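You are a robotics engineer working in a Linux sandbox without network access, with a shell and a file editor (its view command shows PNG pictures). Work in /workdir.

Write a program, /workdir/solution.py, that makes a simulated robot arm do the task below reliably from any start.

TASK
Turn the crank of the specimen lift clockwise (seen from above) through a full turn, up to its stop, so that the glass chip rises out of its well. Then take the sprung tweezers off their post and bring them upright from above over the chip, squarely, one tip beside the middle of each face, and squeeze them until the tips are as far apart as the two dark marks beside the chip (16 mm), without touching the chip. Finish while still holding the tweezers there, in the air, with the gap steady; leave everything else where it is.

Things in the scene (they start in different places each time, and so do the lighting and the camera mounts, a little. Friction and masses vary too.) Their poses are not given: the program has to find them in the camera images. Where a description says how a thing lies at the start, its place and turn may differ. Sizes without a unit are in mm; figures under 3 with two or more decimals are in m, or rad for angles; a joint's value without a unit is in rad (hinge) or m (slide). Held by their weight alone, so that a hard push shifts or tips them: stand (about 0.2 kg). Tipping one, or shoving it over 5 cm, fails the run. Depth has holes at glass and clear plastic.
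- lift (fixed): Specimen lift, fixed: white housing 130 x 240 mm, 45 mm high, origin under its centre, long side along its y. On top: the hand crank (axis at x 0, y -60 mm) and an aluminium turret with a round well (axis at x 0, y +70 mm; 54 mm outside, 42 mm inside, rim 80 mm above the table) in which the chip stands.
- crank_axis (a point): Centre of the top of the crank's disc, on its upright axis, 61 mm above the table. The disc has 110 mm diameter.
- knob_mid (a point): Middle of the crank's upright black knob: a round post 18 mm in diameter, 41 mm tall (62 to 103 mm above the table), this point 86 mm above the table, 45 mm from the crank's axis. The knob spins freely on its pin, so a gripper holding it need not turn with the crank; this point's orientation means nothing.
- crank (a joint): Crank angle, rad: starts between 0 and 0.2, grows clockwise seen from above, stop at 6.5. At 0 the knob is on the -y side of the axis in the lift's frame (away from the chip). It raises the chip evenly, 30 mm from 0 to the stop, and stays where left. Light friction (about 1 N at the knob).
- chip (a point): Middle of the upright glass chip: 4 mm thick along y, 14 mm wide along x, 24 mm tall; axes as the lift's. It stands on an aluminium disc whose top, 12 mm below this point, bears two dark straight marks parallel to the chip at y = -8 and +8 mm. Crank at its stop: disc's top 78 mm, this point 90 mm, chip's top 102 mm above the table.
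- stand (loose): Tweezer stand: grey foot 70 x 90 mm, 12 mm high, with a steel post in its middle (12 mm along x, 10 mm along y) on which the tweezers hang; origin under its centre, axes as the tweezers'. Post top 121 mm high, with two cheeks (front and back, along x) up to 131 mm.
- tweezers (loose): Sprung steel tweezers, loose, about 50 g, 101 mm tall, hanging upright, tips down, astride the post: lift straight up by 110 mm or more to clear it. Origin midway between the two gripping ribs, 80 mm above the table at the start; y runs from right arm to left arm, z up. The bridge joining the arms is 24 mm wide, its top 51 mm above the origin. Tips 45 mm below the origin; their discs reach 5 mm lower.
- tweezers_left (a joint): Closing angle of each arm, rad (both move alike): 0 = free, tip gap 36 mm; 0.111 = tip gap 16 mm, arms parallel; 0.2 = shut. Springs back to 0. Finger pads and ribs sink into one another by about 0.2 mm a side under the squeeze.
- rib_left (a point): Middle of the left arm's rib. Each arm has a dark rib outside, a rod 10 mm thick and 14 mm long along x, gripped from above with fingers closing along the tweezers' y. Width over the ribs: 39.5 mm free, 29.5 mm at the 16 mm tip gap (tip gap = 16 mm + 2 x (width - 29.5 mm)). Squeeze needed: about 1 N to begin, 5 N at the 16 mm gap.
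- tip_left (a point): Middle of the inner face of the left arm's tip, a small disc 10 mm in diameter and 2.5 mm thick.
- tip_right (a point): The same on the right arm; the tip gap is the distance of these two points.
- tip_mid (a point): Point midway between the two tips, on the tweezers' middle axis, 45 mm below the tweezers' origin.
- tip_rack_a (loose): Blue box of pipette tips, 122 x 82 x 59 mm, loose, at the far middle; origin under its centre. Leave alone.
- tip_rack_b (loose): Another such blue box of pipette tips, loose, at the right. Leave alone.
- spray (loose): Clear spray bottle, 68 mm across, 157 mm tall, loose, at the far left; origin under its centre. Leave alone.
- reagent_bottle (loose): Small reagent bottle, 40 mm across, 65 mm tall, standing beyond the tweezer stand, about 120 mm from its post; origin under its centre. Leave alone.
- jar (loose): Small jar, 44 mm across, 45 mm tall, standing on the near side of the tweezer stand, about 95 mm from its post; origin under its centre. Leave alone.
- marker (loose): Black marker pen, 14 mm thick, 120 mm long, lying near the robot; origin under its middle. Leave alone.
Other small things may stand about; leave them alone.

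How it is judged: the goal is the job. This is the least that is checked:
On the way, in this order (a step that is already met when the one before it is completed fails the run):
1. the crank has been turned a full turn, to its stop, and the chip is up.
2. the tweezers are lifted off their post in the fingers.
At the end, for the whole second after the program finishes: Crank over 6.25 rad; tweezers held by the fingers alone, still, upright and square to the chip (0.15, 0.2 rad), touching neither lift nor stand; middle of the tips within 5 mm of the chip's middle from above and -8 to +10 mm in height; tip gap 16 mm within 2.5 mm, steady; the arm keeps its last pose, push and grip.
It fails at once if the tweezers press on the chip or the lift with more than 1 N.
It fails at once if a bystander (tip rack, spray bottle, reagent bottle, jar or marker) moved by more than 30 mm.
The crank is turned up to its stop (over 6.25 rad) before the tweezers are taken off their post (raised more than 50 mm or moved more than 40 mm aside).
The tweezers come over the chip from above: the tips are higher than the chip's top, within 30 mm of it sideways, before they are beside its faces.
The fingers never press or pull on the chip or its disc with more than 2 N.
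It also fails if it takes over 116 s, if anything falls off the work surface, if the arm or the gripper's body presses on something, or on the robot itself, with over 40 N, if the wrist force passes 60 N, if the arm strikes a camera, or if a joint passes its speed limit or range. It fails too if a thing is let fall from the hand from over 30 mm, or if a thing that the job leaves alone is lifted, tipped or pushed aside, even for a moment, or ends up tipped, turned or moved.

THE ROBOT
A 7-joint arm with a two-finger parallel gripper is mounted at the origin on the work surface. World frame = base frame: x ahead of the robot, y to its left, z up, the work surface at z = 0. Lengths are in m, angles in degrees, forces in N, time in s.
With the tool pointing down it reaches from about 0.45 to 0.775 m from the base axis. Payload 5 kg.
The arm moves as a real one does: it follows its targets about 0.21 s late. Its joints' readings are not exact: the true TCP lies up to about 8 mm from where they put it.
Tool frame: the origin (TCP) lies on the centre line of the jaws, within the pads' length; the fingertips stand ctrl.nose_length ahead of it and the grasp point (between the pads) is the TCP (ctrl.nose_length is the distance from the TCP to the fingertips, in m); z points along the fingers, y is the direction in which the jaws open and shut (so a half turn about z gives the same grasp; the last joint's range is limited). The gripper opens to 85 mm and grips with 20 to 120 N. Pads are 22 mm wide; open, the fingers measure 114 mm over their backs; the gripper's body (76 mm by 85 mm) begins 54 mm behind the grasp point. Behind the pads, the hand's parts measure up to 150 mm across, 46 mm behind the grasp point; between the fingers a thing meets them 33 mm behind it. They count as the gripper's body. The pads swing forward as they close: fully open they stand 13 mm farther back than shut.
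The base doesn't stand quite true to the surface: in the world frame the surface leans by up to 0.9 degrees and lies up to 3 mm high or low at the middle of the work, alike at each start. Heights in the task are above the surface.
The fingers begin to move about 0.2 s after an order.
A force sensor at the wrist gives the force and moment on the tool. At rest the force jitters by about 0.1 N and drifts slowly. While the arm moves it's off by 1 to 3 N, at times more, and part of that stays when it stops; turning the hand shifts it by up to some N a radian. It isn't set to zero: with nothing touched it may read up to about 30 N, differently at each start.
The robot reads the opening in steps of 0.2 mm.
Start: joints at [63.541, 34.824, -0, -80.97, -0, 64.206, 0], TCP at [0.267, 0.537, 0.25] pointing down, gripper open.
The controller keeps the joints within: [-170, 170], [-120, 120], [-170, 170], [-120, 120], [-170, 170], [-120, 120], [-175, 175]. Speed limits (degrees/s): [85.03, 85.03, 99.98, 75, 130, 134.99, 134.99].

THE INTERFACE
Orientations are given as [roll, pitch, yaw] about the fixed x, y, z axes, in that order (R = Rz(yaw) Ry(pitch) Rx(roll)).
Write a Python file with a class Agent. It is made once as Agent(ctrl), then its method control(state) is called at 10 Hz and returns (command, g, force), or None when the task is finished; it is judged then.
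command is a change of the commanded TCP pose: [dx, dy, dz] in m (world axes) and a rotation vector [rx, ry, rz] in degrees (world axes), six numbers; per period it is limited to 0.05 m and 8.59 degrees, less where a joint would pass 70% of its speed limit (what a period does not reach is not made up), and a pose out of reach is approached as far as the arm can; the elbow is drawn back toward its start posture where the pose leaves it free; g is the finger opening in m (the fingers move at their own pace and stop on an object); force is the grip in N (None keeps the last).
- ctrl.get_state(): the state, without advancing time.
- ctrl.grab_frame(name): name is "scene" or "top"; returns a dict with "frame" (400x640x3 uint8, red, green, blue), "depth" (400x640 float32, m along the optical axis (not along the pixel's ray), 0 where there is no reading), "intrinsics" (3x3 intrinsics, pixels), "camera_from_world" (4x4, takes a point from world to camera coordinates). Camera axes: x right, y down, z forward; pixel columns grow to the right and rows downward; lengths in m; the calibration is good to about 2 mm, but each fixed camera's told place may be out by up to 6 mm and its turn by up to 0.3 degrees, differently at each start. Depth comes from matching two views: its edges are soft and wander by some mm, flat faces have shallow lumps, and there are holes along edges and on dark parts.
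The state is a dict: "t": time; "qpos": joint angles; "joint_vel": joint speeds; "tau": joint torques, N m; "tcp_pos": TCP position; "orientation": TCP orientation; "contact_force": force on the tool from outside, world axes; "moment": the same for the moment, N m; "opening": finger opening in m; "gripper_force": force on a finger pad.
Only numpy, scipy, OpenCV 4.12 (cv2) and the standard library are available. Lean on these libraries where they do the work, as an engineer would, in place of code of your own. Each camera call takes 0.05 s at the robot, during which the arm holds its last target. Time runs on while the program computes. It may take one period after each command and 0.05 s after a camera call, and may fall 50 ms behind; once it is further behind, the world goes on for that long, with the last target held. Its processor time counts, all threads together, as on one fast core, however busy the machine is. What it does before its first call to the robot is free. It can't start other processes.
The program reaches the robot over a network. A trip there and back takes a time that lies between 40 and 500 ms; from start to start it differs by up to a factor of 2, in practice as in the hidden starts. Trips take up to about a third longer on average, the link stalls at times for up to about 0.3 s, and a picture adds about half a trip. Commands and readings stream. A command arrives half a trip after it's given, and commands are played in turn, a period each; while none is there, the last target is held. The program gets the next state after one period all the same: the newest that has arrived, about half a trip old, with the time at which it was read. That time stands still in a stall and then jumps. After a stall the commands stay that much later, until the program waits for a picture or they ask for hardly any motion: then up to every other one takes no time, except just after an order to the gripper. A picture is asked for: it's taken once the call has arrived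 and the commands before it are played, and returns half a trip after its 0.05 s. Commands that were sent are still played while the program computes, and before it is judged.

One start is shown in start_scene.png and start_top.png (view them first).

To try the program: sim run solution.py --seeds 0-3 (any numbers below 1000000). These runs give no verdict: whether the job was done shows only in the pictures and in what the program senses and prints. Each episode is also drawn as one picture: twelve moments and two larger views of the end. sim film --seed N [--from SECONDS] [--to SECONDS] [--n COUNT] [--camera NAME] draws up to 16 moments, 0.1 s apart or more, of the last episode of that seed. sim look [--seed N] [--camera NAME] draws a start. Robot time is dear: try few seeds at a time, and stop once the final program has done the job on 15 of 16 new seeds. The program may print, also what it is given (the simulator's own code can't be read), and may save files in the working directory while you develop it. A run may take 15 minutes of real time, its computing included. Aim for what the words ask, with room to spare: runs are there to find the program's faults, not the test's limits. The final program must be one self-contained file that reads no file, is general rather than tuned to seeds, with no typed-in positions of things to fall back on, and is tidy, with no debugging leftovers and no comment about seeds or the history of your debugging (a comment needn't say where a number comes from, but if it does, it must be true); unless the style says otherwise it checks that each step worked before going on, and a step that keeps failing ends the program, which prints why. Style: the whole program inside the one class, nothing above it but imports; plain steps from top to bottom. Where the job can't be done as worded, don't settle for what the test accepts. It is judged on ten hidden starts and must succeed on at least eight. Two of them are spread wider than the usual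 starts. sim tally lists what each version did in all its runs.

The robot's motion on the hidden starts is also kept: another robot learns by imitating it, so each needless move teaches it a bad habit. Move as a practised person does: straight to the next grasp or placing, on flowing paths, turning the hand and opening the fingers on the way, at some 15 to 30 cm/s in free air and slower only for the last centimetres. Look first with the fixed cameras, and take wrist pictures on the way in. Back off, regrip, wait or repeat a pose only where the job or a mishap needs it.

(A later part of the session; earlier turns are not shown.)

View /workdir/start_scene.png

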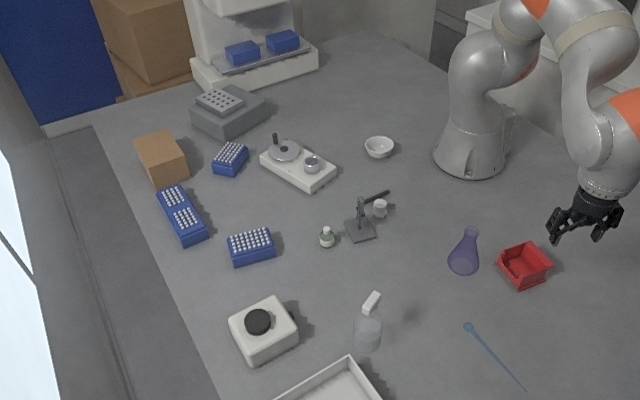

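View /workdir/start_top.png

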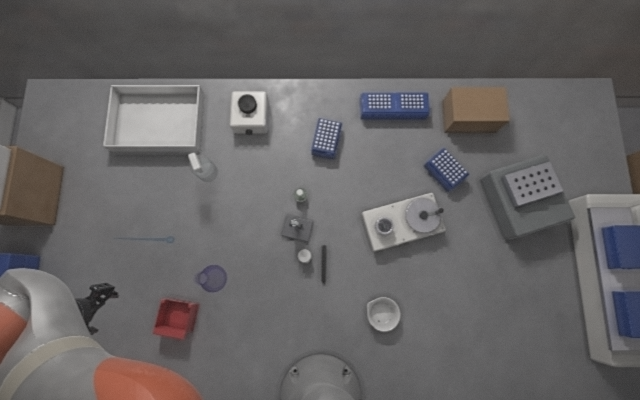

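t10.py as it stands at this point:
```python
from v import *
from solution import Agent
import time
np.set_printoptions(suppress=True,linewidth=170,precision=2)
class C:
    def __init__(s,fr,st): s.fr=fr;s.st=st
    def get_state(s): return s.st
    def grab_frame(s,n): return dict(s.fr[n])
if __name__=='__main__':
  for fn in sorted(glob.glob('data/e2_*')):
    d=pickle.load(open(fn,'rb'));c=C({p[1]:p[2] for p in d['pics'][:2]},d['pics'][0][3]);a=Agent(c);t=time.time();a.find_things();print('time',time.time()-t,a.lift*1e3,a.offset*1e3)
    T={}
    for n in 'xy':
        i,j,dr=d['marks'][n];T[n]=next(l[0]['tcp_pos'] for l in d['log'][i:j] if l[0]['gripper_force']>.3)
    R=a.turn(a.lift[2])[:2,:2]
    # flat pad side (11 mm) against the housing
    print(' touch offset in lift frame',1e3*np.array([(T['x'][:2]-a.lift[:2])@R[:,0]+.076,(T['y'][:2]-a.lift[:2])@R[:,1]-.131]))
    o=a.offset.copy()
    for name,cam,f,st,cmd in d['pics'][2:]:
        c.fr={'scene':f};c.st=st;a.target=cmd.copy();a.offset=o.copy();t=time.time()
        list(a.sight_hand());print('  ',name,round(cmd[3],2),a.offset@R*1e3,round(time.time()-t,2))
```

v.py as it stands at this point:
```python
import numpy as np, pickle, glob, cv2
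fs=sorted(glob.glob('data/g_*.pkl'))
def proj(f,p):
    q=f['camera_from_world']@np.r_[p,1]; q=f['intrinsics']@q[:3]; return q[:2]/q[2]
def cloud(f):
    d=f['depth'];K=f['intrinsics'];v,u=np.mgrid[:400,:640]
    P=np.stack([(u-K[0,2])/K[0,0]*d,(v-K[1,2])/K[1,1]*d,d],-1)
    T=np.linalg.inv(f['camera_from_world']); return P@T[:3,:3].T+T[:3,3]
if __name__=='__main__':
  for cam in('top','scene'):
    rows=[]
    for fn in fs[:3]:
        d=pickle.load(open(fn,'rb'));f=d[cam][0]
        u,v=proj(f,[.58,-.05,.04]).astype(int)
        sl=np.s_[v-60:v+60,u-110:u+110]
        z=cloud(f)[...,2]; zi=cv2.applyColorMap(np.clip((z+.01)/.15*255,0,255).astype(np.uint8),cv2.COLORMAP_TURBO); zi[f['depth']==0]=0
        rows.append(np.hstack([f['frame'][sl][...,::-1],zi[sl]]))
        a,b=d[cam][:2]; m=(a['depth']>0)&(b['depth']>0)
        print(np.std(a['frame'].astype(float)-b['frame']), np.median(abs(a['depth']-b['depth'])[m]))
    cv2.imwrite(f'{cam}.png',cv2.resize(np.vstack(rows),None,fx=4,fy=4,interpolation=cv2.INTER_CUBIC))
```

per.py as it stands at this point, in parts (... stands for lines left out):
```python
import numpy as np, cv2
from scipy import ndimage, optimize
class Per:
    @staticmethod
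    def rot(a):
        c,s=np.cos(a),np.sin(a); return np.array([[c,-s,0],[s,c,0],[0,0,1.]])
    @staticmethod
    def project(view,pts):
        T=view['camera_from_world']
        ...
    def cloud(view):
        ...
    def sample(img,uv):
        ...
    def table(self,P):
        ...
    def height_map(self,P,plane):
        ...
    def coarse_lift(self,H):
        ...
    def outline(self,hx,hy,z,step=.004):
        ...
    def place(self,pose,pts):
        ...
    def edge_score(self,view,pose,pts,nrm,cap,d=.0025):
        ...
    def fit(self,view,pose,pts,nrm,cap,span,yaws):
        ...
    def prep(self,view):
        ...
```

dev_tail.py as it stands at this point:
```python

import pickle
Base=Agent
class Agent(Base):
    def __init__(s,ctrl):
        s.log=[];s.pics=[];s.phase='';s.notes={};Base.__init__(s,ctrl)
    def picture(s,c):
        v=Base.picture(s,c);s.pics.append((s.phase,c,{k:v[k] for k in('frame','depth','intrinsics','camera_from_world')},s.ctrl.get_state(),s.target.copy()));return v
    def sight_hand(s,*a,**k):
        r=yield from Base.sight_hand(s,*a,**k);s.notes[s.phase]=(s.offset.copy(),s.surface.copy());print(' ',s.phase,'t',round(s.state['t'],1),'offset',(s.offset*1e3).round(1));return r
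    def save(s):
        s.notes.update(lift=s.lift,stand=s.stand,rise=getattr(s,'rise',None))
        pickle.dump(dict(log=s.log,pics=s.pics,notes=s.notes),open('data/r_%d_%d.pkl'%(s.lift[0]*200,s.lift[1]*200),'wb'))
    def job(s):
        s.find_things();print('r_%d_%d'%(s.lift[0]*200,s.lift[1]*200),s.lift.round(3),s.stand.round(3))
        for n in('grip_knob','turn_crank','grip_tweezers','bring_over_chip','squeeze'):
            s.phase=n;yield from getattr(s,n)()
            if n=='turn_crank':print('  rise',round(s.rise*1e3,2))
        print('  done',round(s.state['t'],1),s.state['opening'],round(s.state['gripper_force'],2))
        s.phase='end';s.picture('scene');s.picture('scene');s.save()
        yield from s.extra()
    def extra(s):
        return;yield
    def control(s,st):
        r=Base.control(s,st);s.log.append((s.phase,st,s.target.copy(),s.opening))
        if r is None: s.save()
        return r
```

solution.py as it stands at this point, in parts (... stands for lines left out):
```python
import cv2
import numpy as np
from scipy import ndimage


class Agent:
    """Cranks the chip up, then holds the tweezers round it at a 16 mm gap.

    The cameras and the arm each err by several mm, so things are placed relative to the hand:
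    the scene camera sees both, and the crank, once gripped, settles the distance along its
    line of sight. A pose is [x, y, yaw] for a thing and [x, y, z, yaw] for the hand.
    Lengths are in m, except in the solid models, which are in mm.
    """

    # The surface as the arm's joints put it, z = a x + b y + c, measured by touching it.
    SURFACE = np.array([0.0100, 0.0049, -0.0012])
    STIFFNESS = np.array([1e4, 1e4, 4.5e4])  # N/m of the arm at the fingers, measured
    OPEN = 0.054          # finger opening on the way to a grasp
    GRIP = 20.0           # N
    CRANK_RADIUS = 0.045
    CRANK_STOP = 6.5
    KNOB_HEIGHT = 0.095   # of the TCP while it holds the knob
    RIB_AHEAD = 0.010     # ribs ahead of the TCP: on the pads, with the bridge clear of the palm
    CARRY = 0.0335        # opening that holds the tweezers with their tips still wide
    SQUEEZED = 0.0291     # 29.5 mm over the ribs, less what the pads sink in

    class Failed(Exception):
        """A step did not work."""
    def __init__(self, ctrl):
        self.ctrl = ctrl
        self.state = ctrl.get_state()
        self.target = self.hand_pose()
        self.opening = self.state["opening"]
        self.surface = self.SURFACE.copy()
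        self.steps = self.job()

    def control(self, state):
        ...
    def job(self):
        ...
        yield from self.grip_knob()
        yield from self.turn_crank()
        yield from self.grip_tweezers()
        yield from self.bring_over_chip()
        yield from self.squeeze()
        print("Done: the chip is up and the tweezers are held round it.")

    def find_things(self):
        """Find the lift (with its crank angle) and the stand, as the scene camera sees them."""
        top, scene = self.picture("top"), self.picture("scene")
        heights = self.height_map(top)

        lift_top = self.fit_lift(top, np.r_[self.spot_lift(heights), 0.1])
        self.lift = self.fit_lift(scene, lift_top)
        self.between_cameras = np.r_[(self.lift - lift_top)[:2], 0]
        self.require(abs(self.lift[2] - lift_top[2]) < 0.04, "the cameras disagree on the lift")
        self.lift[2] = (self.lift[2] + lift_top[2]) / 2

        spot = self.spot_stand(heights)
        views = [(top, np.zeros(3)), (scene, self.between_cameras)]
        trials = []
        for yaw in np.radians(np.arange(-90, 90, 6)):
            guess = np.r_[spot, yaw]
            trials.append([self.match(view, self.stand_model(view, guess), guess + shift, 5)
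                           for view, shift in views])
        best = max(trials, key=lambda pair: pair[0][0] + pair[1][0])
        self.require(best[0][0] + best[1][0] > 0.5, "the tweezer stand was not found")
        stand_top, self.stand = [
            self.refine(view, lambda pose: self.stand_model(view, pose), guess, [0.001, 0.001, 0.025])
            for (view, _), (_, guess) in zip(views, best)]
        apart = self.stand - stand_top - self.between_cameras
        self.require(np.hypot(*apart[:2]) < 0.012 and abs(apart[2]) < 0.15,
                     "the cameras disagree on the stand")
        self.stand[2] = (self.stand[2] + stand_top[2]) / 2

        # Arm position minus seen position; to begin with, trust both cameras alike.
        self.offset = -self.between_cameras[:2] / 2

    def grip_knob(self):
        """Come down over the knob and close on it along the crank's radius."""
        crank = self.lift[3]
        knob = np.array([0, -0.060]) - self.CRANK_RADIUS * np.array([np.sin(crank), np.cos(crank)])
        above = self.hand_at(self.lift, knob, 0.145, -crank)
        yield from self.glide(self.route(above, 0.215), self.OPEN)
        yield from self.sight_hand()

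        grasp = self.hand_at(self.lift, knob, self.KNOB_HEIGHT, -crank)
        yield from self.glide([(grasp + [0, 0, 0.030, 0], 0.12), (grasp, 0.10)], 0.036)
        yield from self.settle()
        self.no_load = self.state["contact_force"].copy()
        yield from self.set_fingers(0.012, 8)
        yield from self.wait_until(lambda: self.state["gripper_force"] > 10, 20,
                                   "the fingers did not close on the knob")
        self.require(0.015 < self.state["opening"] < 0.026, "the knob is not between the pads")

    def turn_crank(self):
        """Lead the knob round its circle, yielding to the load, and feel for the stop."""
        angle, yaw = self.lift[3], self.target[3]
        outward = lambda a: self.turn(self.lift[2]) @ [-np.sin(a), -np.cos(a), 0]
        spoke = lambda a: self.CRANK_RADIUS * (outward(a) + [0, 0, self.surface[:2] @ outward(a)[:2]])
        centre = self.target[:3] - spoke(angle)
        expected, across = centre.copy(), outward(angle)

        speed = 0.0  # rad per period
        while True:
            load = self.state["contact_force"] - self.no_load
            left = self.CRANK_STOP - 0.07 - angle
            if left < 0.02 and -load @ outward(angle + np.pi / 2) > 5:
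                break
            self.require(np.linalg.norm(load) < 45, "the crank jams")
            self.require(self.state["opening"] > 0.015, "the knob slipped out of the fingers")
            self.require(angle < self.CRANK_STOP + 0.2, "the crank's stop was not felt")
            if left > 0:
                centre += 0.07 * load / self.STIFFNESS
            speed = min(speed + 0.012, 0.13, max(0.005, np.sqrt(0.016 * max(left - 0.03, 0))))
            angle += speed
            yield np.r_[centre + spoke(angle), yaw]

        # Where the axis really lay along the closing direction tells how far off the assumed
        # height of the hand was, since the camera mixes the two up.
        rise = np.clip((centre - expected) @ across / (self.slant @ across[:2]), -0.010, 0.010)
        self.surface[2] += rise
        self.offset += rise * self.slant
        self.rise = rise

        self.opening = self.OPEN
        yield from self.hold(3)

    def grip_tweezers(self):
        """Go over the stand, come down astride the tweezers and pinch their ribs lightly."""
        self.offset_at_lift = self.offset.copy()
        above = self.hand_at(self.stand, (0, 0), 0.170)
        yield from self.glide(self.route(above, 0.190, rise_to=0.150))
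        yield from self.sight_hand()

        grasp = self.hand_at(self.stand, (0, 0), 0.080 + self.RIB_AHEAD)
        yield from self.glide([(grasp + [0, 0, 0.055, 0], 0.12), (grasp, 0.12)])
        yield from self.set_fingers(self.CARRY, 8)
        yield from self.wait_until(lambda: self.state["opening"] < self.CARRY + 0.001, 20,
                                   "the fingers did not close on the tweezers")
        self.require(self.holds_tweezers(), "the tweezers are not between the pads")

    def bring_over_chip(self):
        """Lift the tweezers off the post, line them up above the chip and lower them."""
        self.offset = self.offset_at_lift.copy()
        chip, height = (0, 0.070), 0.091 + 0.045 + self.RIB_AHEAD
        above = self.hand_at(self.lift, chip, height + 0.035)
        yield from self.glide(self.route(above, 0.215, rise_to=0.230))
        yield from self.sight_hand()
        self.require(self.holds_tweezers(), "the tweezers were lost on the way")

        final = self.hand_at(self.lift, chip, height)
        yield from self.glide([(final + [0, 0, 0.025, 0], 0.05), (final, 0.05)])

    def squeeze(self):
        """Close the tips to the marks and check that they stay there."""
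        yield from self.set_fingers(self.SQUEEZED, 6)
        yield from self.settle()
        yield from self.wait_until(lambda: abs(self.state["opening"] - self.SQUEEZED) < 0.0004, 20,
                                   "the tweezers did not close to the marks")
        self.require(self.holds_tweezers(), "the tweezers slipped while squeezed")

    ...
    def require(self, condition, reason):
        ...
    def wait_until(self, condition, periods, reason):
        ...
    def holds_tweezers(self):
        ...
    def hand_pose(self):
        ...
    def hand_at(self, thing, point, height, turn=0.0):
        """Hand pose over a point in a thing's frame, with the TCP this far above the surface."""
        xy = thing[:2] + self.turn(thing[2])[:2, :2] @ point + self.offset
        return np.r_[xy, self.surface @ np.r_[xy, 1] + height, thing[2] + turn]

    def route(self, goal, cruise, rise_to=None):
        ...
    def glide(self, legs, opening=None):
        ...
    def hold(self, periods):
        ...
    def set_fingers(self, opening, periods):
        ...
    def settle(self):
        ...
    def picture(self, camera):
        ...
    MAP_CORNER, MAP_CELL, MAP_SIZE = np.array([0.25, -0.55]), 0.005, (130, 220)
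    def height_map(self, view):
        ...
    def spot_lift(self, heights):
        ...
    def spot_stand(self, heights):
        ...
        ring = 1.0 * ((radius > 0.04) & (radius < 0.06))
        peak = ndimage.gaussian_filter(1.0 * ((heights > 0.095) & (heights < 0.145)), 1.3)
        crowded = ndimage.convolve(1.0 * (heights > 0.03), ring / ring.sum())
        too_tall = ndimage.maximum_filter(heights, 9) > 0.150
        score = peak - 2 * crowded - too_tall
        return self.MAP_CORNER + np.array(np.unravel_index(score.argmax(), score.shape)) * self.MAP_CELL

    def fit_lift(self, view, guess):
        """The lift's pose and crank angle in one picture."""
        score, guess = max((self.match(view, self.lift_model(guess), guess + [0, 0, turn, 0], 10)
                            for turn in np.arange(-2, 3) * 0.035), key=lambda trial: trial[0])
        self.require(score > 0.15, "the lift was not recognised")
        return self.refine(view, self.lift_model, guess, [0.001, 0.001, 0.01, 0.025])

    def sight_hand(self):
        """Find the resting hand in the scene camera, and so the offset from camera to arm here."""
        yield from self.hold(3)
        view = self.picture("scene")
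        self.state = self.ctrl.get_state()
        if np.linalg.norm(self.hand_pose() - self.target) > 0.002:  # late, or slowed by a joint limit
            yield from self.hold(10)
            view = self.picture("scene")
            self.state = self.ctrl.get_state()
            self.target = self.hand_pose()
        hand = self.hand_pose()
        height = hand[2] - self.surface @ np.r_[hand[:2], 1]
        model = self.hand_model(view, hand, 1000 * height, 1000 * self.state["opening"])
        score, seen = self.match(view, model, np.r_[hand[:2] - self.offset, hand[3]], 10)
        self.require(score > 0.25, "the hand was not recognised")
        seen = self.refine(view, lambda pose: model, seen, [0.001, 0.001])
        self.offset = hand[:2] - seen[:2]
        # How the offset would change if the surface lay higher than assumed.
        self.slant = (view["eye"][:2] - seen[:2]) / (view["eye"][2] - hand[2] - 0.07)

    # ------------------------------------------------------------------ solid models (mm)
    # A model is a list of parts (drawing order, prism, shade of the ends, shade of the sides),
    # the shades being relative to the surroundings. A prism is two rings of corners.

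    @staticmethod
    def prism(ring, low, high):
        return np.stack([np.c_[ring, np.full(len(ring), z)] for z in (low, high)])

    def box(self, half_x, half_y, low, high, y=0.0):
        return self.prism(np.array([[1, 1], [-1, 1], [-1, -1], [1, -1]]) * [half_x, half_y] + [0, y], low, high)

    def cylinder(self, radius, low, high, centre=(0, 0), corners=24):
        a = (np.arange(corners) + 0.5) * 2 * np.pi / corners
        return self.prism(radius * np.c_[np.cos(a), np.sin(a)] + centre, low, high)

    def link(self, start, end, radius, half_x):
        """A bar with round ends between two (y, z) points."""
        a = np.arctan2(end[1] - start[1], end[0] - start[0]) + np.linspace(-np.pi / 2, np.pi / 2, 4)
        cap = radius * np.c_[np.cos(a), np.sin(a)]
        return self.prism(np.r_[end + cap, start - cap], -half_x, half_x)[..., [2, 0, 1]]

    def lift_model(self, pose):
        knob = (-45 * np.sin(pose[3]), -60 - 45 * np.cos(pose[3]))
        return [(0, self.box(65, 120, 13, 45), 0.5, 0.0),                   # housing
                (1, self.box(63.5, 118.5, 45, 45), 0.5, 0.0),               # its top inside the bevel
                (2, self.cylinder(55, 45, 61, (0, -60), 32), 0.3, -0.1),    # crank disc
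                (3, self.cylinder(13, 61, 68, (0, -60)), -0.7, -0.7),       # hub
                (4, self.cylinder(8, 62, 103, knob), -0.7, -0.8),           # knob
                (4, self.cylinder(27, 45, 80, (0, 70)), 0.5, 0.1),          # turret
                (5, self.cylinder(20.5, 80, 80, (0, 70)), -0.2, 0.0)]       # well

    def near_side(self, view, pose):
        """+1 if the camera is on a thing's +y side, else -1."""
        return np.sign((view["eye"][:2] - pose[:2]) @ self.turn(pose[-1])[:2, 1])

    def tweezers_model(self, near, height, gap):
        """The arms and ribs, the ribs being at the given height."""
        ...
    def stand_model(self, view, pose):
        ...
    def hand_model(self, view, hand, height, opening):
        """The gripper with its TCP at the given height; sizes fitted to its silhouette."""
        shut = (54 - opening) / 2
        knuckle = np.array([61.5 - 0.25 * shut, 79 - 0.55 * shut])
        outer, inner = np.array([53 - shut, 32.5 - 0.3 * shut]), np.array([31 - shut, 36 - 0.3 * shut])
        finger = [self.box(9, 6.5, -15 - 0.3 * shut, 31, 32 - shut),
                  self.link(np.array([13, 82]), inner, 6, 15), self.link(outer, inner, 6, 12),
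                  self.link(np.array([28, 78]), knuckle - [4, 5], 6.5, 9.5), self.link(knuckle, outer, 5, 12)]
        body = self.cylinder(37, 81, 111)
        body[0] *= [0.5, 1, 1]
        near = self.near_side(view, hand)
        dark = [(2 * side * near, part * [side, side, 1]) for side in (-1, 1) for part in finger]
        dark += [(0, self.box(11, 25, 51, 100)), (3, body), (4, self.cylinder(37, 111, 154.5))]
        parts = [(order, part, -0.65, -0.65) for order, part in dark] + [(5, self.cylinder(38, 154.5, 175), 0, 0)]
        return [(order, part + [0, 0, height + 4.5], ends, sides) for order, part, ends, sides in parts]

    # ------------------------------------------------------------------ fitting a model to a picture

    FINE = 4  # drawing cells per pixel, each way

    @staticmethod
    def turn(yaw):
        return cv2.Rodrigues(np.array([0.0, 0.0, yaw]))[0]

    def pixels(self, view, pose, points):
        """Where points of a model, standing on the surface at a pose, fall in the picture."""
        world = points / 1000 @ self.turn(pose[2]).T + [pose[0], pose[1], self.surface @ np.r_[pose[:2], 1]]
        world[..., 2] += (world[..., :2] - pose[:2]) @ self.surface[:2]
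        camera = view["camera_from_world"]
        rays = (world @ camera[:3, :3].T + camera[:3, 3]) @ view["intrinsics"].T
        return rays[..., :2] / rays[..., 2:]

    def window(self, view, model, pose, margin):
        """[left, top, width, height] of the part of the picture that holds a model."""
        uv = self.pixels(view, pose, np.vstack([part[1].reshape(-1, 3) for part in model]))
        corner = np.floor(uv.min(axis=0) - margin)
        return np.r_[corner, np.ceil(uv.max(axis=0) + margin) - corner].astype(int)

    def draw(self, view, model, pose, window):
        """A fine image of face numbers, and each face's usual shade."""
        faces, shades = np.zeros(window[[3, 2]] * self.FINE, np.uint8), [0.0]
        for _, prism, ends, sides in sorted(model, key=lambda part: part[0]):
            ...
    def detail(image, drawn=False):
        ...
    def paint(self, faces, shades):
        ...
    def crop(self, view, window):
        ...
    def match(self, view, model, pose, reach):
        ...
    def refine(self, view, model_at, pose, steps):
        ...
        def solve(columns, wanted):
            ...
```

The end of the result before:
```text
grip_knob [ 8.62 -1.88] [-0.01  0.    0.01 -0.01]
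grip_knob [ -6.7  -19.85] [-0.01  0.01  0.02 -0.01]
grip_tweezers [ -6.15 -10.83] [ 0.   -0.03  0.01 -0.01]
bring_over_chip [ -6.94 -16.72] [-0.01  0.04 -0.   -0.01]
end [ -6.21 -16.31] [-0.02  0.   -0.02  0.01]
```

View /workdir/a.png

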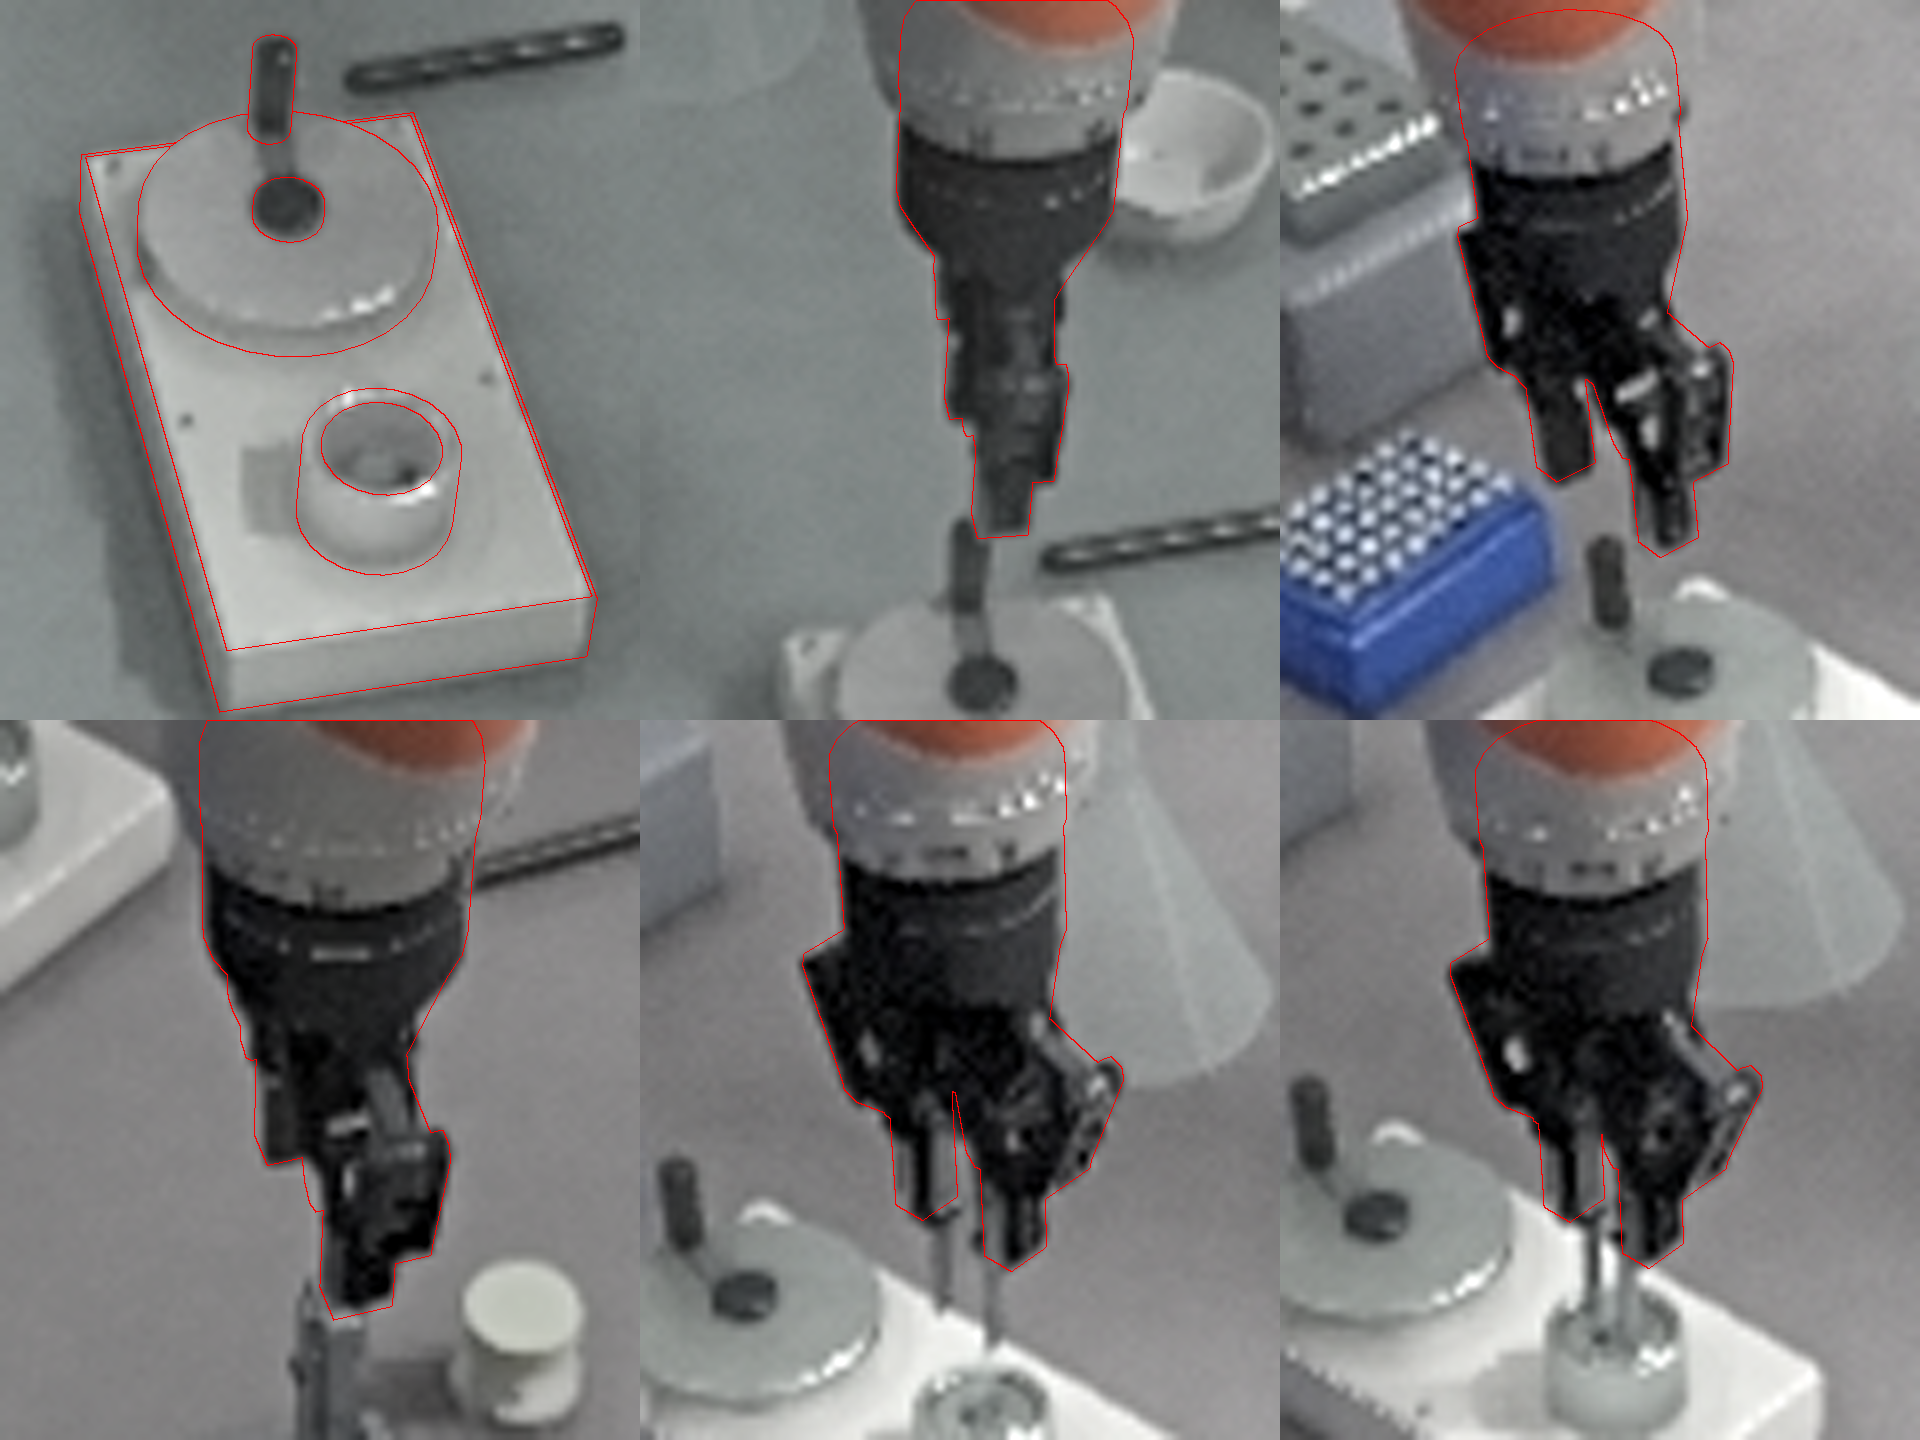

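```bash
cd /workdir; cat > ba.py <<'E'
from t10 import *
from scipy.optimize import least_squares
from scipy.spatial.transform import Rotation as Rot
import os
def lift_free(a,v):
    # pose plus free height
    p=np.r_[a.lift,0.]
    m=lambda q:[(o,pr+[0,0,q[4]*1e3],e,s) for o,pr,e,s in a.lift_model(q)]
    e=v['eye'];sl=(e[:2]-p[:2])/(e[2]-.05)
    m=lambda q:[(o,pr*(1+q[4])-[0,0,50*q[4]],e_,s) for o,pr,e_,s in a.lift_model(q)]
    p=a.refine(v,m,p,[.001,.001,.01,.025,.01])
    pts=np.array([[0,-60,55.],[0,70,55.]])
    return a.pixels(v,p,pts*(1+p[4])-[0,0,50*p[4]]),p
def collect():
  E=[]
  for fn in sorted(glob.glob('data/e[12]_*')+glob.glob('data/r_*')):
    d=pickle.load(open(fn,'rb'));c=C({p[1]:p[2] for p in d['pics'][:2]},d['pics'][0][3]);a=Agent(c);a.find_things();v=a.picture('scene')
    e=dict(fn=fn,K=v['intrinsics'],T=v['camera_from_world'],lift=a.lift.copy(),hand=[],touch=[]);e['luv'],p=lift_free(a,v);o=a.offset.copy()
    for ph,cam,f,st,cmd in d['pics'][2:]:
        if cam!='scene' or st['opening']<.025: continue
        c.fr={'scene':f};c.st=st;a.state=st;a.target=cmd.copy();a.offset=o.copy();list(a.sight_hand());h=a.hand_pose();v=a.picture('scene')
        seen=np.r_[h[:2]-a.offset,h[3]];z=1e3*(h[2]-a.surface@np.r_[h[:2],1])
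        e['hand'].append((ph,h,a.pixels(v,seen,np.array([[0,0,z+80]]))[0]))
    if 'e2' in fn:
        for n,ax,val in(('x',0,-.076),('y',1,.131)):
            i,j,dr=d['marks'][n];t=next(l[0]['tcp_pos'] for l in d['log'][i:j] if l[0]['gripper_force']>.3);e['touch'].append((t[:2],a.turn(a.lift[2])[:2,ax],val))
    if 'r_' in fn:
        L=[l for l in d['log'] if l[0]=='turn_crank'];u=a.turn(a.lift[2]-a.lift[3])[:2,1]
        if len(L)<20: t=L[0][2][:2]-u*.0043
        else:
            P=np.array([l[1]['tcp_pos'][:2] for l in L[25:65]]);cc=np.linalg.lstsq(np.c_[2*P,np.ones(len(P))],(P**2).sum(1),rcond=None)[0][:2];t=cc-u*.045
        e['touch'].append((t,u,-.045-.06*np.cos(a.lift[3])))
    print(fn,'scale',round(p[4]*100,2));E.append(e)
  return E
if __name__=='__main__':
  E=collect();pickle.dump(E,open('E.pkl','wb'))
E
cat > ba2.py <<'E'
from ba import *
E=pickle.load(open('E.pkl','rb'));S=Agent.SURFACE
def res(x,pr=False):
    g=x[:10];R=[g[1]/.01,g[2]/.05,g[3]/3,g[4]/3,g[5]/.01,g[6]/.01,g[7]/.003,g[8]/.003,g[9]/.003]
    for k,e in enumerate(E):
        c=x[10+9*k:19+9*k];Rc=Rot.from_rotvec(c[3:6]).as_matrix()
        def pj(P):
            T=e['T'];q=((P-c[:3]-g[7:10])@T[:3,:3].T+T[:3,3])@Rc.T;n=q[...,:2]/q[...,2:];n=n*(1+g[2]*(n**2).sum(-1,keepdims=True))
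            return n*e['K'][0,0]*(1+g[1])+e['K'][:2,2]+g[3:5]
        R+=list(c[:3]/.003)+list(c[3:6]/.0025)
        L=e['lift'][:3]+c[6:9];P=np.array([[0,-.06,.055],[0,.07,.055]])@Agent.turn(L[2]).T;P[:,:2]+=L[:2];P[:,2]+=P[:,:2]@S[:2]+S[2]
        rl=(pj(P)-e['luv']).ravel();R+=list(rl/.15)+[c[8]/.01];rh=[]
        for ph,h,uv in e['hand']:
            r=h[:2]/np.linalg.norm(h[:2]);t=np.array([-r[1],r[0]])
            q=pj(np.r_[h[:2]+.08*(g[5]*r+g[6]*t),h[2]+.08+g[0]])-uv;R+=list(q/(.4 if ph=='yaw' else .15));rh.append(q)
        rt=[(t-L[:2])@u-val for t,u,val in e['touch']];R+=[r/.0005 for r in rt]
        if pr: print(e['fn'],'cam',c[:3]*1e3,np.degrees(c[3:6]),'lift',rl,'touch',np.array(rt)*1e3,'hand',np.array(rh)[:3].ravel())
    return np.array(R)
x0=np.zeros(10+9*len(E));r=least_squares(res,x0,x_scale='jac');res(r.x,True);print(r.x[:10]*1e3,r.cost)
E
python3 ba.py; python3 ba2.py
```

```text
data/e1_523.pkl scale -0.26
data/e1_609.pkl scale -1.69
data/e2_507.pkl scale -0.12
data/e2_542.pkl scale -2.24
data/e2_588.pkl scale -1.47
data/r_104_26.pkl scale -0.26
data/r_123_-35.pkl scale -1.69
data/e1_523.pkl cam [ 2.89  2.45 -1.38] [ 0.12  0.12 -0.15] lift [ 0.01  0.04 -0.01 -0.04] touch [] hand [-0.03 -0.16 -0.    0.2   0.02 -0.03]
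data/e1_609.pkl cam [-2.94 -0.46  1.9 ] [-0.12 -0.02  0.01] lift [-0.02 -0.03  0.02  0.02] touch [] hand [ 0.09 -0.05  0.11 -0.11 -0.19  0.15]
data/e2_507.pkl cam [2.97 1.75 0.17] [ 0.14 -0.06 -0.3 ] lift [-0.02  0.19 -0.07  0.02] touch [0.48 0.45] hand [ 0.24 -0.03 -0.06 -0.01 -0.26 -0.14]
data/e2_542.pkl cam [1.53 1.02 4.42] [-0.16  0.08 -0.25] lift [-0.01  0.04  0.02  0.12] touch [0.07 0.49] hand [ 0.07 -0.27  0.12 -0.02 -0.31 -0.06]
data/e2_588.pkl cam [-1.87 -3.81 -2.39] [ 0.02 -0.16 -0.19] lift [-0.04 -0.1   0.08  0.04] touch [-0.2  -0.02] hand [-0.12 -0.12  0.04  0.03 -0.1   0.08]
data/r_104_26.pkl cam [ 0.92 -1.03 -4.98] [ 0.12  0.08 -0.01] lift [ 0.   -0.1  -0.02 -0.07] touch [-0.49] hand [0.   0.18]
data/r_123_-35.pkl cam [-4.17  0.56  1.37] [-0.15  0.06  0.03] lift [-0.04 -0.07 -0.03 -0.05] touch [-0.38] hand [ 0.1  -0.08  0.14 -0.05  0.06 -0.03]
[   1.73    0.65  -37.87 2232.64 2553.64   10.18   -0.9    -0.68    0.49   -0.89] 38.30001192543162
```

```bash
cd /workdir; cat > t13.py <<'E'
from v import *
from scipy import ndimage as ni
for fn in fs[:10]:
    f=pickle.load(open(fn,'rb'))['scene'][0];g=ni.gaussian_filter(f['frame'].astype(float).mean(2),.8);K=f['intrinsics']
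    t=pickle.load(open(fn,'rb'))['top'][0];P=cloud(t);m=(t['depth']>0)&(abs(P[...,2])<.02)&(abs(P[...,1])<.3);xe=np.percentile(P[m][:,0],99.7)
    pts=[]
    for y in np.linspace(-.6,.45,120):
        u,v=proj(f,[xe,y,0]);v=int(v)
        if not 5<v<395: continue
        u=int(u);r=np.diff(g[v,u-12:u+13]);i=r[1:-1].argmax()+1;pts.append([u-12+i+.5+.5*(r[i-1]-r[i+1])/(r[i-1]-2*r[i]+r[i+1]),v])
    p=(np.array(pts)-K[:2,2])/K[0,0];best=[]
    k=np.ones(len(p),bool)
    for th in(4,2,1,.5,.4): c=np.polyfit(p[k,1],p[k,0],2);k=abs(np.polyval(c,p[:,1])-p[:,0])*472<th
    for k1 in np.arange(-.1,.1,.002):
        q=p[k]*(1-k1*(p[k]**2).sum(1,keepdims=True));q=q-q.mean(0);s=np.linalg.svd(q)[1];best.append((s[1]/s[0],k1))
    print(k.sum(),round(min(best)[1],3))
E
python3 t13.py
```

```text
101 -0.006
106 -0.008
99 0.008
105 -0.018
107 0.0
98 -0.002
98 0.006
93 0.004
98 0.018
10 0.098
```

```bash
cd /workdir; sed -i 's|g\[2\]/.05|g[2]/.0001|; s|g\[1\]/.01|g[1]/.005|' ba2.py; python3 ba2.py | tail -1;  sed 's|g\[1\]/.005|g[1]/.00005|; s|g\[3\]/3,g\[4\]/3|g[3]/.01,g[4]/.01|; s|g\[7\]/.003,g\[8\]/.003,g\[9\]/.003|g[7]/.00003,g[8]/.00003,g[9]/.00003|;s|c\[:3\]/.003|c[:3]/.005|;s|/.0025|/.004|' ba2.py > ba3.py; python3 ba3.py
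```

```text
[   1.65   -0.54   -0.   2153.93 2497.51    9.01   -1.38   -0.67    0.29   -0.94] 39.15293045583995
data/e1_523.pkl cam [3.65 0.9  1.68] [-0.04  0.29 -0.21] lift [ 0.    0.01 -0.   -0.01] touch [] hand [-0.01 -0.12 -0.05  0.17  0.05 -0.05]
data/e1_609.pkl cam [-2.74 -1.32  4.65] [-0.29  0.17 -0.02] lift [-0.02 -0.02  0.02  0.02] touch [] hand [ 0.08 -0.04  0.1  -0.14 -0.19  0.17]
data/e2_507.pkl cam [ 5.57 -1.32  4.11] [ 0.01  0.02 -0.42] lift [-0.02  0.12 -0.03  0.02] touch [0.3  0.31] hand [ 0.17 -0.01 -0.03 -0.04 -0.25 -0.1 ]
data/e2_542.pkl cam [ 3.06 -1.12  7.66] [-0.32  0.21 -0.31] lift [-0.03 -0.04  0.05  0.17] touch [0.03 0.47] hand [ 0.15 -0.2   0.11 -0.07 -0.37 -0.06]
data/e2_588.pkl cam [-2.29 -5.36 -0.59] [-0.17  0.05 -0.26] lift [-0.07 -0.1   0.06  0.04] touch [-0.05 -0.11] hand [-0.04 -0.08  0.    0.01 -0.12  0.05]
data/r_104_26.pkl cam [ 1.72 -4.17 -4.73] [-0.09  0.2  -0.01] lift [-0.01 -0.14  0.    0.01] touch [-0.33] hand [-0.    0.12]
data/r_123_-35.pkl cam [-5.83 -0.    2.2 ] [-0.37  0.33 -0.02] lift [-0.04 -0.07 -0.04 -0.06] touch [-0.39] hand [ 0.09 -0.1   0.12 -0.03  0.06 -0.01]
[ 1.88 -0.   -0.    0.27  0.32  5.47 -2.92  0.   -0.    0.  ] 32.496654286208965
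```

```bash
cd /workdir; python3 - <<'E'
s=open('solution.py').read()
def sub(a,b,new):
    global s
    i=s.index(a);j=s.index(b,i);s=s[:i]+new+s[j:]
s=s.replace("from scipy import ndimage\n","from scipy import ndimage, optimize\n")
sub("    The cameras and the arm each","    Lengths are","""    The cameras and the arm each err by several mm. The scene camera therefore sights the hand
    as well as the things, and survey() fits the camera and the things into the arm's own frame.
    A pose is [x, y, yaw] for a thing and [x, y, z, yaw] for the hand.
""")
s=s.replace("        self.steps = self.job()","""        self.hand_sightings = []  # (point in the arm's frame, pixel)
        self.felt_axis = None     # (point, direction along which it matches the crank's axis)
        self.steps = self.job()""")
sub("    def find_things","    def squeeze",'''    def find_things(self):
        """Find the lift, its crank's angle and the stand in both cameras."""
        top, scene = self.picture("top"), self.picture("scene")
        heights = self.height_map(top)

        lift_top = self.fit_lift(top, np.r_[self.spot_lift(heights), 0.1, 0.0])
        lift = self.fit_lift(scene, lift_top)
        between = np.r_[(lift - lift_top)[:2], 0]
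        self.require(abs(lift[2] - lift_top[2]) < 0.04, "the cameras disagree on the lift")

        spot, trials = self.spot_stand(heights), []
        for yaw in np.radians(np.arange(-90, 90, 6)):
            guess = np.r_[spot, yaw]
            trials.append([self.match(top, self.stand_model(top, guess), guess, 5),
                           self.match(scene, self.stand_model(scene, guess), guess + between, 6)])
        in_top, in_scene = max(trials, key=lambda pair: pair[0][0] + pair[1][0])
        self.require(in_top[0] + in_scene[0] > 0.5, "the tweezer stand was not found")
        stand_top, stand = self.fit_stand(top, in_top[1]), self.fit_stand(scene, in_scene[1])
        apart = stand - stand_top - between
        self.require(np.hypot(*apart[:2]) < 0.018 and abs(apart[2]) < 0.15, "the cameras disagree on the stand")

        self.scene, self.crank = scene, lift[3]
        self.lift_top, self.stand_top = lift_top[:3], np.r_[stand_top[:2], (stand[2] + stand_top[2]) / 2]
        self.lift_pixels = self.pixels(scene, lift, self.swollen(self.LIFT_POINTS, lift[4]))
        self.stand_pixels = self.pixels(scene, stand, self.STAND_POINTS)
        self.survey()

    def grip_knob(self):
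        """Come down over the knob and close on it, slowly, along the crank's radius."""
        knob = np.array([0, -0.060]) - self.CRANK_RADIUS * np.array([np.sin(self.crank), np.cos(self.crank)])
        above = self.hand_at(self.lift, knob, 0.145, -self.crank)
        yield from self.glide(self.route(above, 0.215), self.OPEN)
        yield from self.sight_hand()

        grasp = self.hand_at(self.lift, knob, self.KNOB_HEIGHT, -self.crank)
        yield from self.glide([(grasp + [0, 0, 0.030, 0], 0.12), (grasp, 0.10)], 0.034)
        yield from self.set_fingers(0.027, 4)
        yield from self.settle()
        self.no_load = self.state["contact_force"].copy()
        while self.state["gripper_force"] < 2:
            self.require(self.state["opening"] > 0.014, "the knob is not between the pads")
            self.require(self.opening > 0.001, "the fingers do not close")
            self.opening -= 0.0007
            yield self.target

        # If one pad met the knob early, move over to centre it.
        closing = self.turn(grasp[3])[:, 1]
        push = (self.state["contact_force"] - self.no_load) @ closing
        if abs(push) > 2:
            slack = max(self.state["opening"] - self.KNOB_WIDTH, 0) / 2
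            yield self.target + np.r_[(np.sign(push) * slack + push / self.STIFFNESS[1]) * closing, 0]
        self.opening = 0.012
        yield from self.wait_until(lambda: self.state["gripper_force"] > 15, 20, "the knob is not held firmly")

    def turn_crank(self):
        """Lead the knob round its circle, yielding to the load, and feel for the stop."""
        angle, yaw = self.crank, self.target[3]
        outward = lambda a: self.turn(self.lift[2]) @ [-np.sin(a), -np.cos(a), 0]
        spoke = lambda a: self.CRANK_RADIUS * (outward(a) + [0, 0, self.surface[:2] @ outward(a)[:2]])
        centre = self.target[:3] - spoke(angle)

        speed = 0.0  # rad per period
        while True:
            load = self.state["contact_force"] - self.no_load
            left = self.CRANK_STOP - 0.04 - angle
            if left < 0.02 and -load @ outward(angle + np.pi / 2) > 6:
                break
            self.require(np.linalg.norm(load) < 45, "the crank jams")
            self.require(self.state["opening"] > 0.014, "the knob slipped out of the fingers")
            self.require(angle < self.CRANK_STOP + 0.2, "the crank's stop was not felt")
            if left > 0:
                centre += 0.07 * load / self.STIFFNESS
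            speed = min(speed + 0.015, 0.13, max(0.005, np.sqrt(0.016 * max(left - 0.01, 0))))
            angle += speed
            widen = 1 + 0.7 * speed ** 2  # the lagging arm cuts inside the circle
            yield np.r_[centre + widen * spoke(angle), yaw]

        # The pads centre the knob only along their closing direction.
        self.felt_axis = (centre[:2], outward(self.crank)[:2])
        self.survey()
        self.opening = self.OPEN
        yield from self.hold(3)

    def grip_tweezers(self):
        """Go over the stand, come down astride the tweezers and pinch their ribs lightly."""
        above = self.hand_at(self.stand, (0, 0), 0.165)
        yield from self.glide(self.route(above, 0.185, rise_to=0.150))
        yield from self.sight_hand()

        grasp = self.hand_at(self.stand, (0, 0), 0.080 + self.RIB_AHEAD)
        yield from self.glide([(grasp + [0, 0, 0.055, 0], 0.12), (grasp, 0.12)])
        yield from self.set_fingers(self.CARRY, 8)
        yield from self.wait_until(lambda: self.state["opening"] < self.CARRY + 0.001, 20,
                                   "the fingers did not close on the tweezers")
        self.require(self.holds_tweezers(), "the tweezers are not between the pads")

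    def bring_over_chip(self):
        """Lift the tweezers off the post, line them up above the chip and lower them."""
        chip, height = (0, 0.070), 0.091 + 0.045 + self.RIB_AHEAD
        above = self.hand_at(self.lift, chip, height + 0.035)
        yield from self.glide(self.route(above, 0.215, rise_to=0.230))
        yield from self.sight_hand()
        self.require(self.holds_tweezers(), "the tweezers were lost on the way")

        final = self.hand_at(self.lift, chip, height)
        yield from self.glide([(final + [0, 0, 0.025, 0], 0.05), (final, 0.05)])

''')
s=s.replace("    KNOB_HEIGHT =","    KNOB_WIDTH = 0.0176   # between pads that press on it\n    KNOB_HEIGHT =")
s=s.replace(" @ point + self.offset"," @ point")
sub("    def fit_lift","    # ------------------------------------------------------------------ solid",'''    def fit_lift(self, view, guess):
        """[x, y, yaw, crank angle, apparent swelling] of the lift in one picture."""
        score, guess = max((self.match(view, self.lift_model(guess), guess + [0, 0, turn, 0, 0], 12)
                            for turn in np.arange(-2, 3) * 0.035), key=lambda trial: trial[0])
        self.require(score > 0.15, "the lift was not recognised")
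        return self.refine(view, self.lift_model, guess, [0.001, 0.001, 0.01, 0.025, 0.01])

    def fit_stand(self, view, guess):
        return self.refine(view, lambda pose: self.stand_model(view, pose), guess, [0.001, 0.001, 0.025])

    def sight_hand(self):
        """Find the resting hand in the scene camera and bring the survey up to date."""
        yield from self.hold(3)
        view = self.picture("scene")
        self.state = self.ctrl.get_state()
        if np.linalg.norm(self.hand_pose() - self.target) > 0.002:  # late, or slowed by a joint limit
            yield from self.hold(10)
            view = self.picture("scene")
            self.state = self.ctrl.get_state()
            self.target = self.hand_pose()
        hand = self.hand_pose()
        height = 1000 * (hand[2] - self.surface @ np.r_[hand[:2], 1])
        model = self.hand_model(view, hand, height, 1000 * self.state["opening"])
        score, seen = self.match(view, model, hand[[0, 1, 3]], 12)
        self.require(score > 0.25, "the hand was not recognised")
        seen = self.refine(view, lambda pose: model, seen, [0.001, 0.001])
        middle = self.pixels(view, seen, np.array([0, 0, height + 80]))
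        self.hand_sightings.append((hand[:3] + [0, 0, 0.080], middle))
        self.survey()

    LIFT_POINTS = np.array([[0, -60, 55], [0, 70, 55]])
    STAND_POINTS = np.array([[0, 0, 50]])

    def survey(self):
        """Least-squares fit of all that was seen and felt, each misfit divided by its usual size."""
        def unpack(x):
            return self.lift_top + x[6:9], self.stand_top + [x[9], x[10], 0], self.SURFACE + [0, 0, x[11]]

        def misfits(x):
            shift, twist = x[:3], cv2.Rodrigues(x[3:6])[0]  # of the scene camera
            lift, stand, surface = unpack(x)
            eye = self.scene["eye"]
            seen_at = lambda points: self.project(self.scene, (points - shift - eye) @ twist + eye)
            terms = [x[:3] / 0.005, x[3:6] / 0.005, x[6:9] / [0.006, 0.006, 0.005],
                     (x[9:11] - x[6:8]) / 0.004, x[11:] / 0.002,
                     (seen_at(self.in_world(lift, self.LIFT_POINTS, surface)) - self.lift_pixels) / 0.15,
                     (seen_at(self.in_world(stand, self.STAND_POINTS, surface)) - self.stand_pixels) / 0.2]
            terms += [(seen_at(point) - pixel) / 0.15 for point, pixel in self.hand_sightings]
            if self.felt_axis is not None:
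                point, direction = self.felt_axis
                terms.append((self.in_world(lift, self.LIFT_POINTS, surface)[0, :2] - point) @ direction / 0.0004)
            return np.concatenate([np.ravel(term) for term in terms])

        fit = optimize.least_squares(misfits, np.zeros(12), method="lm")
        self.require(fit.cost < 60, "the sightings contradict one another")
        self.lift, self.stand, self.surface = unpack(fit.x)
        self.cost = fit.cost

''')
sub("    def lift_model","    def near_side",'''    @staticmethod
    def swollen(points, swelling):
        """Points of the lift scaled about its middle, as it looks from a misjudged distance."""
        return points + swelling * (points - [0, 0, 50])

    def lift_model(self, pose):
        knob = (-45 * np.sin(pose[3]), -60 - 45 * np.cos(pose[3]))
        parts = [(0, self.box(65, 120, 13, 45), 0.5, 0.0),                  # housing
                 (1, self.box(63.5, 118.5, 45, 45), 0.5, 0.0),              # its top inside the bevel
                 (2, self.cylinder(55, 45, 61, (0, -60), 32), 0.3, -0.1),   # crank disc
                 (3, self.cylinder(13, 61, 68, (0, -60)), -0.7, -0.7),      # hub
                 (4, self.cylinder(8, 62, 103, knob), -0.7, -0.8),          # knob
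                 (4, self.cylinder(27, 45, 80, (0, 70)), 0.5, 0.1),         # turret
                 (5, self.cylinder(20.5, 80, 80, (0, 70)), -0.2, 0.0)]      # well
        return [(order, self.swollen(part, pose[4]), ends, sides) for order, part, ends, sides in parts]

''')
sub("    def pixels","    def window",'''    def in_world(self, pose, points, surface):
        """Points of a model that stands on the surface at a pose."""
        world = points / 1000 @ self.turn(pose[2]).T + [pose[0], pose[1], surface[2]]
        world[..., 2] += world[..., :2] @ surface[:2]
        return world

    @staticmethod
    def project(view, world):
        camera = view["camera_from_world"]
        rays = (world @ camera[:3, :3].T + camera[:3, 3]) @ view["intrinsics"].T
        return rays[..., :2] / rays[..., 2:]

    def pixels(self, view, pose, points):
        return self.project(view, self.in_world(pose, points, self.surface))

''')
s=s.replace("height + 4.5]","height + 6.3]")
open('solution.py','w').write(s)
s=open('dev_tail.py').read()
s=s.replace("s.notes[s.phase]=(s.offset.copy(),s.surface.copy());print(' ',s.phase,'t',round(s.state['t'],1),'offset',(s.offset*1e3).round(1));return r","""return r
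    def survey(s):
        old=[getattr(s,k,None) for k in('lift','stand')];Base.survey(s)
        if old[0] is not None: print('  %-15s t %.1f'%(s.phase,s.state['t']),'dlift',((s.lift-old[0])*1e3).round(1),'dstand',((s.stand-old[1])[:2]*1e3).round(1),'rise %.1f cost %.1f'%((s.surface-s.SURFACE)[2]*1e3,s.cost))""")
s=s.replace("            if n=='turn_crank':print('  rise',round(s.rise*1e3,2))\n","""            if n=='turn_crank':
                F=np.array([l[1]['contact_force']-s.no_load for l in s.log if l[0]==n]);print('  crank load max',np.linalg.norm(F[:-12],axis=1).max().round(1),'ticks',len(F))
""").replace("rise=getattr(s,'rise',None)","surface=s.surface,felt=s.felt_axis").replace("s.lift[0]*200,s.lift[1]*200","s.lift_top[0]*500,s.lift_top[1]*500").replace("'r_%d","'s_%d").replace("data/r_","data/s_").replace("s.lift.round(3),","s.lift.round(3),round(s.crank,3),")
open('dev_tail.py','w').write(s)
E
cat > t14.py <<'E'
from t10 import *
E=pickle.load(open('E.pkl','rb'))
for e in E:
    d=pickle.load(open(e['fn'],'rb'));c=C({p[1]:p[2] for p in d['pics'][:2]},d['pics'][0][3]);a=Agent(c);a.find_things()
    if not e['touch']: continue
    r0=np.array([(t-a.lift[:2])@u-val for t,u,val in e['touch']])*1e3
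    for ph,cam,f,st,cmd in d['pics'][2:]:
        if 'knob' in ph: c.fr={'scene':f};c.st=st;a.state=st;a.target=cmd.copy();list(a.sight_hand())
    print(e['fn'],r0,np.array([(t-a.lift[:2])@u-val for t,u,val in e['touch']])*1e3,a.cost)
for fn in fs:
    d=pickle.load(open(fn,'rb'));c=C({k:d[k][0] for k in('top','scene')},c.st);a=Agent(c);t=time.time();a.find_things();print((a.lift-a.lift_top)*1e3,(a.stand-a.stand_top)*1e3,round(a.crank,3),round(a.cost,1),round(time.time()-t,2))
E
OMP_NUM_THREADS=1 python3 t14.py
```

```text
data/e2_507.pkl [9.29 1.72] [2.51 1.98] 1.8792954161060322
data/e2_542.pkl [ 2.3  -0.69] [2.05 1.33] 2.6663768094880385
data/e2_588.pkl [ 0.66 -1.37] [ 0.8  -1.61] 0.9368301602137515
data/r_104_26.pkl [-2.27] [-2.04] 0.6450551023007913
data/r_123_-35.pkl [-12.89] [-2.63] 5.12350370536175
[-3.54 -0.57  0.04] [-4.42  0.44  0.  ] 0.126 2.5 0.79
[-3.41  0.36 -0.14] [-3.42 -0.47  0.  ] 0.074 0.6 0.78
[ 1.36  0.37 -2.05] [0.44 2.3  0.  ] 0.037 0.9 0.75
[ 3.75 -3.21 -1.03] [ 3.41 -2.9   0.  ] 0.097 1.9 0.77
[ 2.79  1.71 -0.03] [1.55 5.95 0.  ] -0.002 1.2 0.76
[0.95 2.7  2.79] [1.46 0.37 0.  ] 0.06 0.8 0.8
[6.55 0.14 0.74] [ 4.04 -0.42  0.  ] 0.119 1.8 0.79
[ 1.4  -2.86 -1.36] [-1.01 -4.14  0.  ] 0.215 2.7 0.77
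[ 1.8  -1.53 -1.21] [ 0.36 -5.05  0.  ] 0.055 1.8 0.78
[4.33 2.19 1.01] [ 1.77 -1.42  0.  ] 0.074 1.8 0.92
[2.04 4.08 0.44] [2.78 3.49 0.  ] 0.027 0.8 0.93
[ 1.68  2.64 -0.97] [0.1  3.94 0.  ] 0.026 2.1 0.89
[-0.79 -1.02 -2.24] [-0.75  0.94  0.  ] 0.129 1.7 0.86
[-0.67  1.04 -0.83] [-1.89  1.42  0.  ] 0.091 0.2 0.82
[-1.24 -2.62 -2.67] [-2.1  -3.92  0.  ] 0.101 2.7 0.84
[-1.88 -0.03 -0.91] [-3.34 -0.06  0.  ] -0.002 1.1 0.81
[ 1.76 -1.75 -1.25] [-0.09 -0.63  0.  ] 0.03 1.0 0.79
[ 1.88  0.84 -0.44] [ 2.08 -0.21  0.  ] 0.065 0.4 0.84
```

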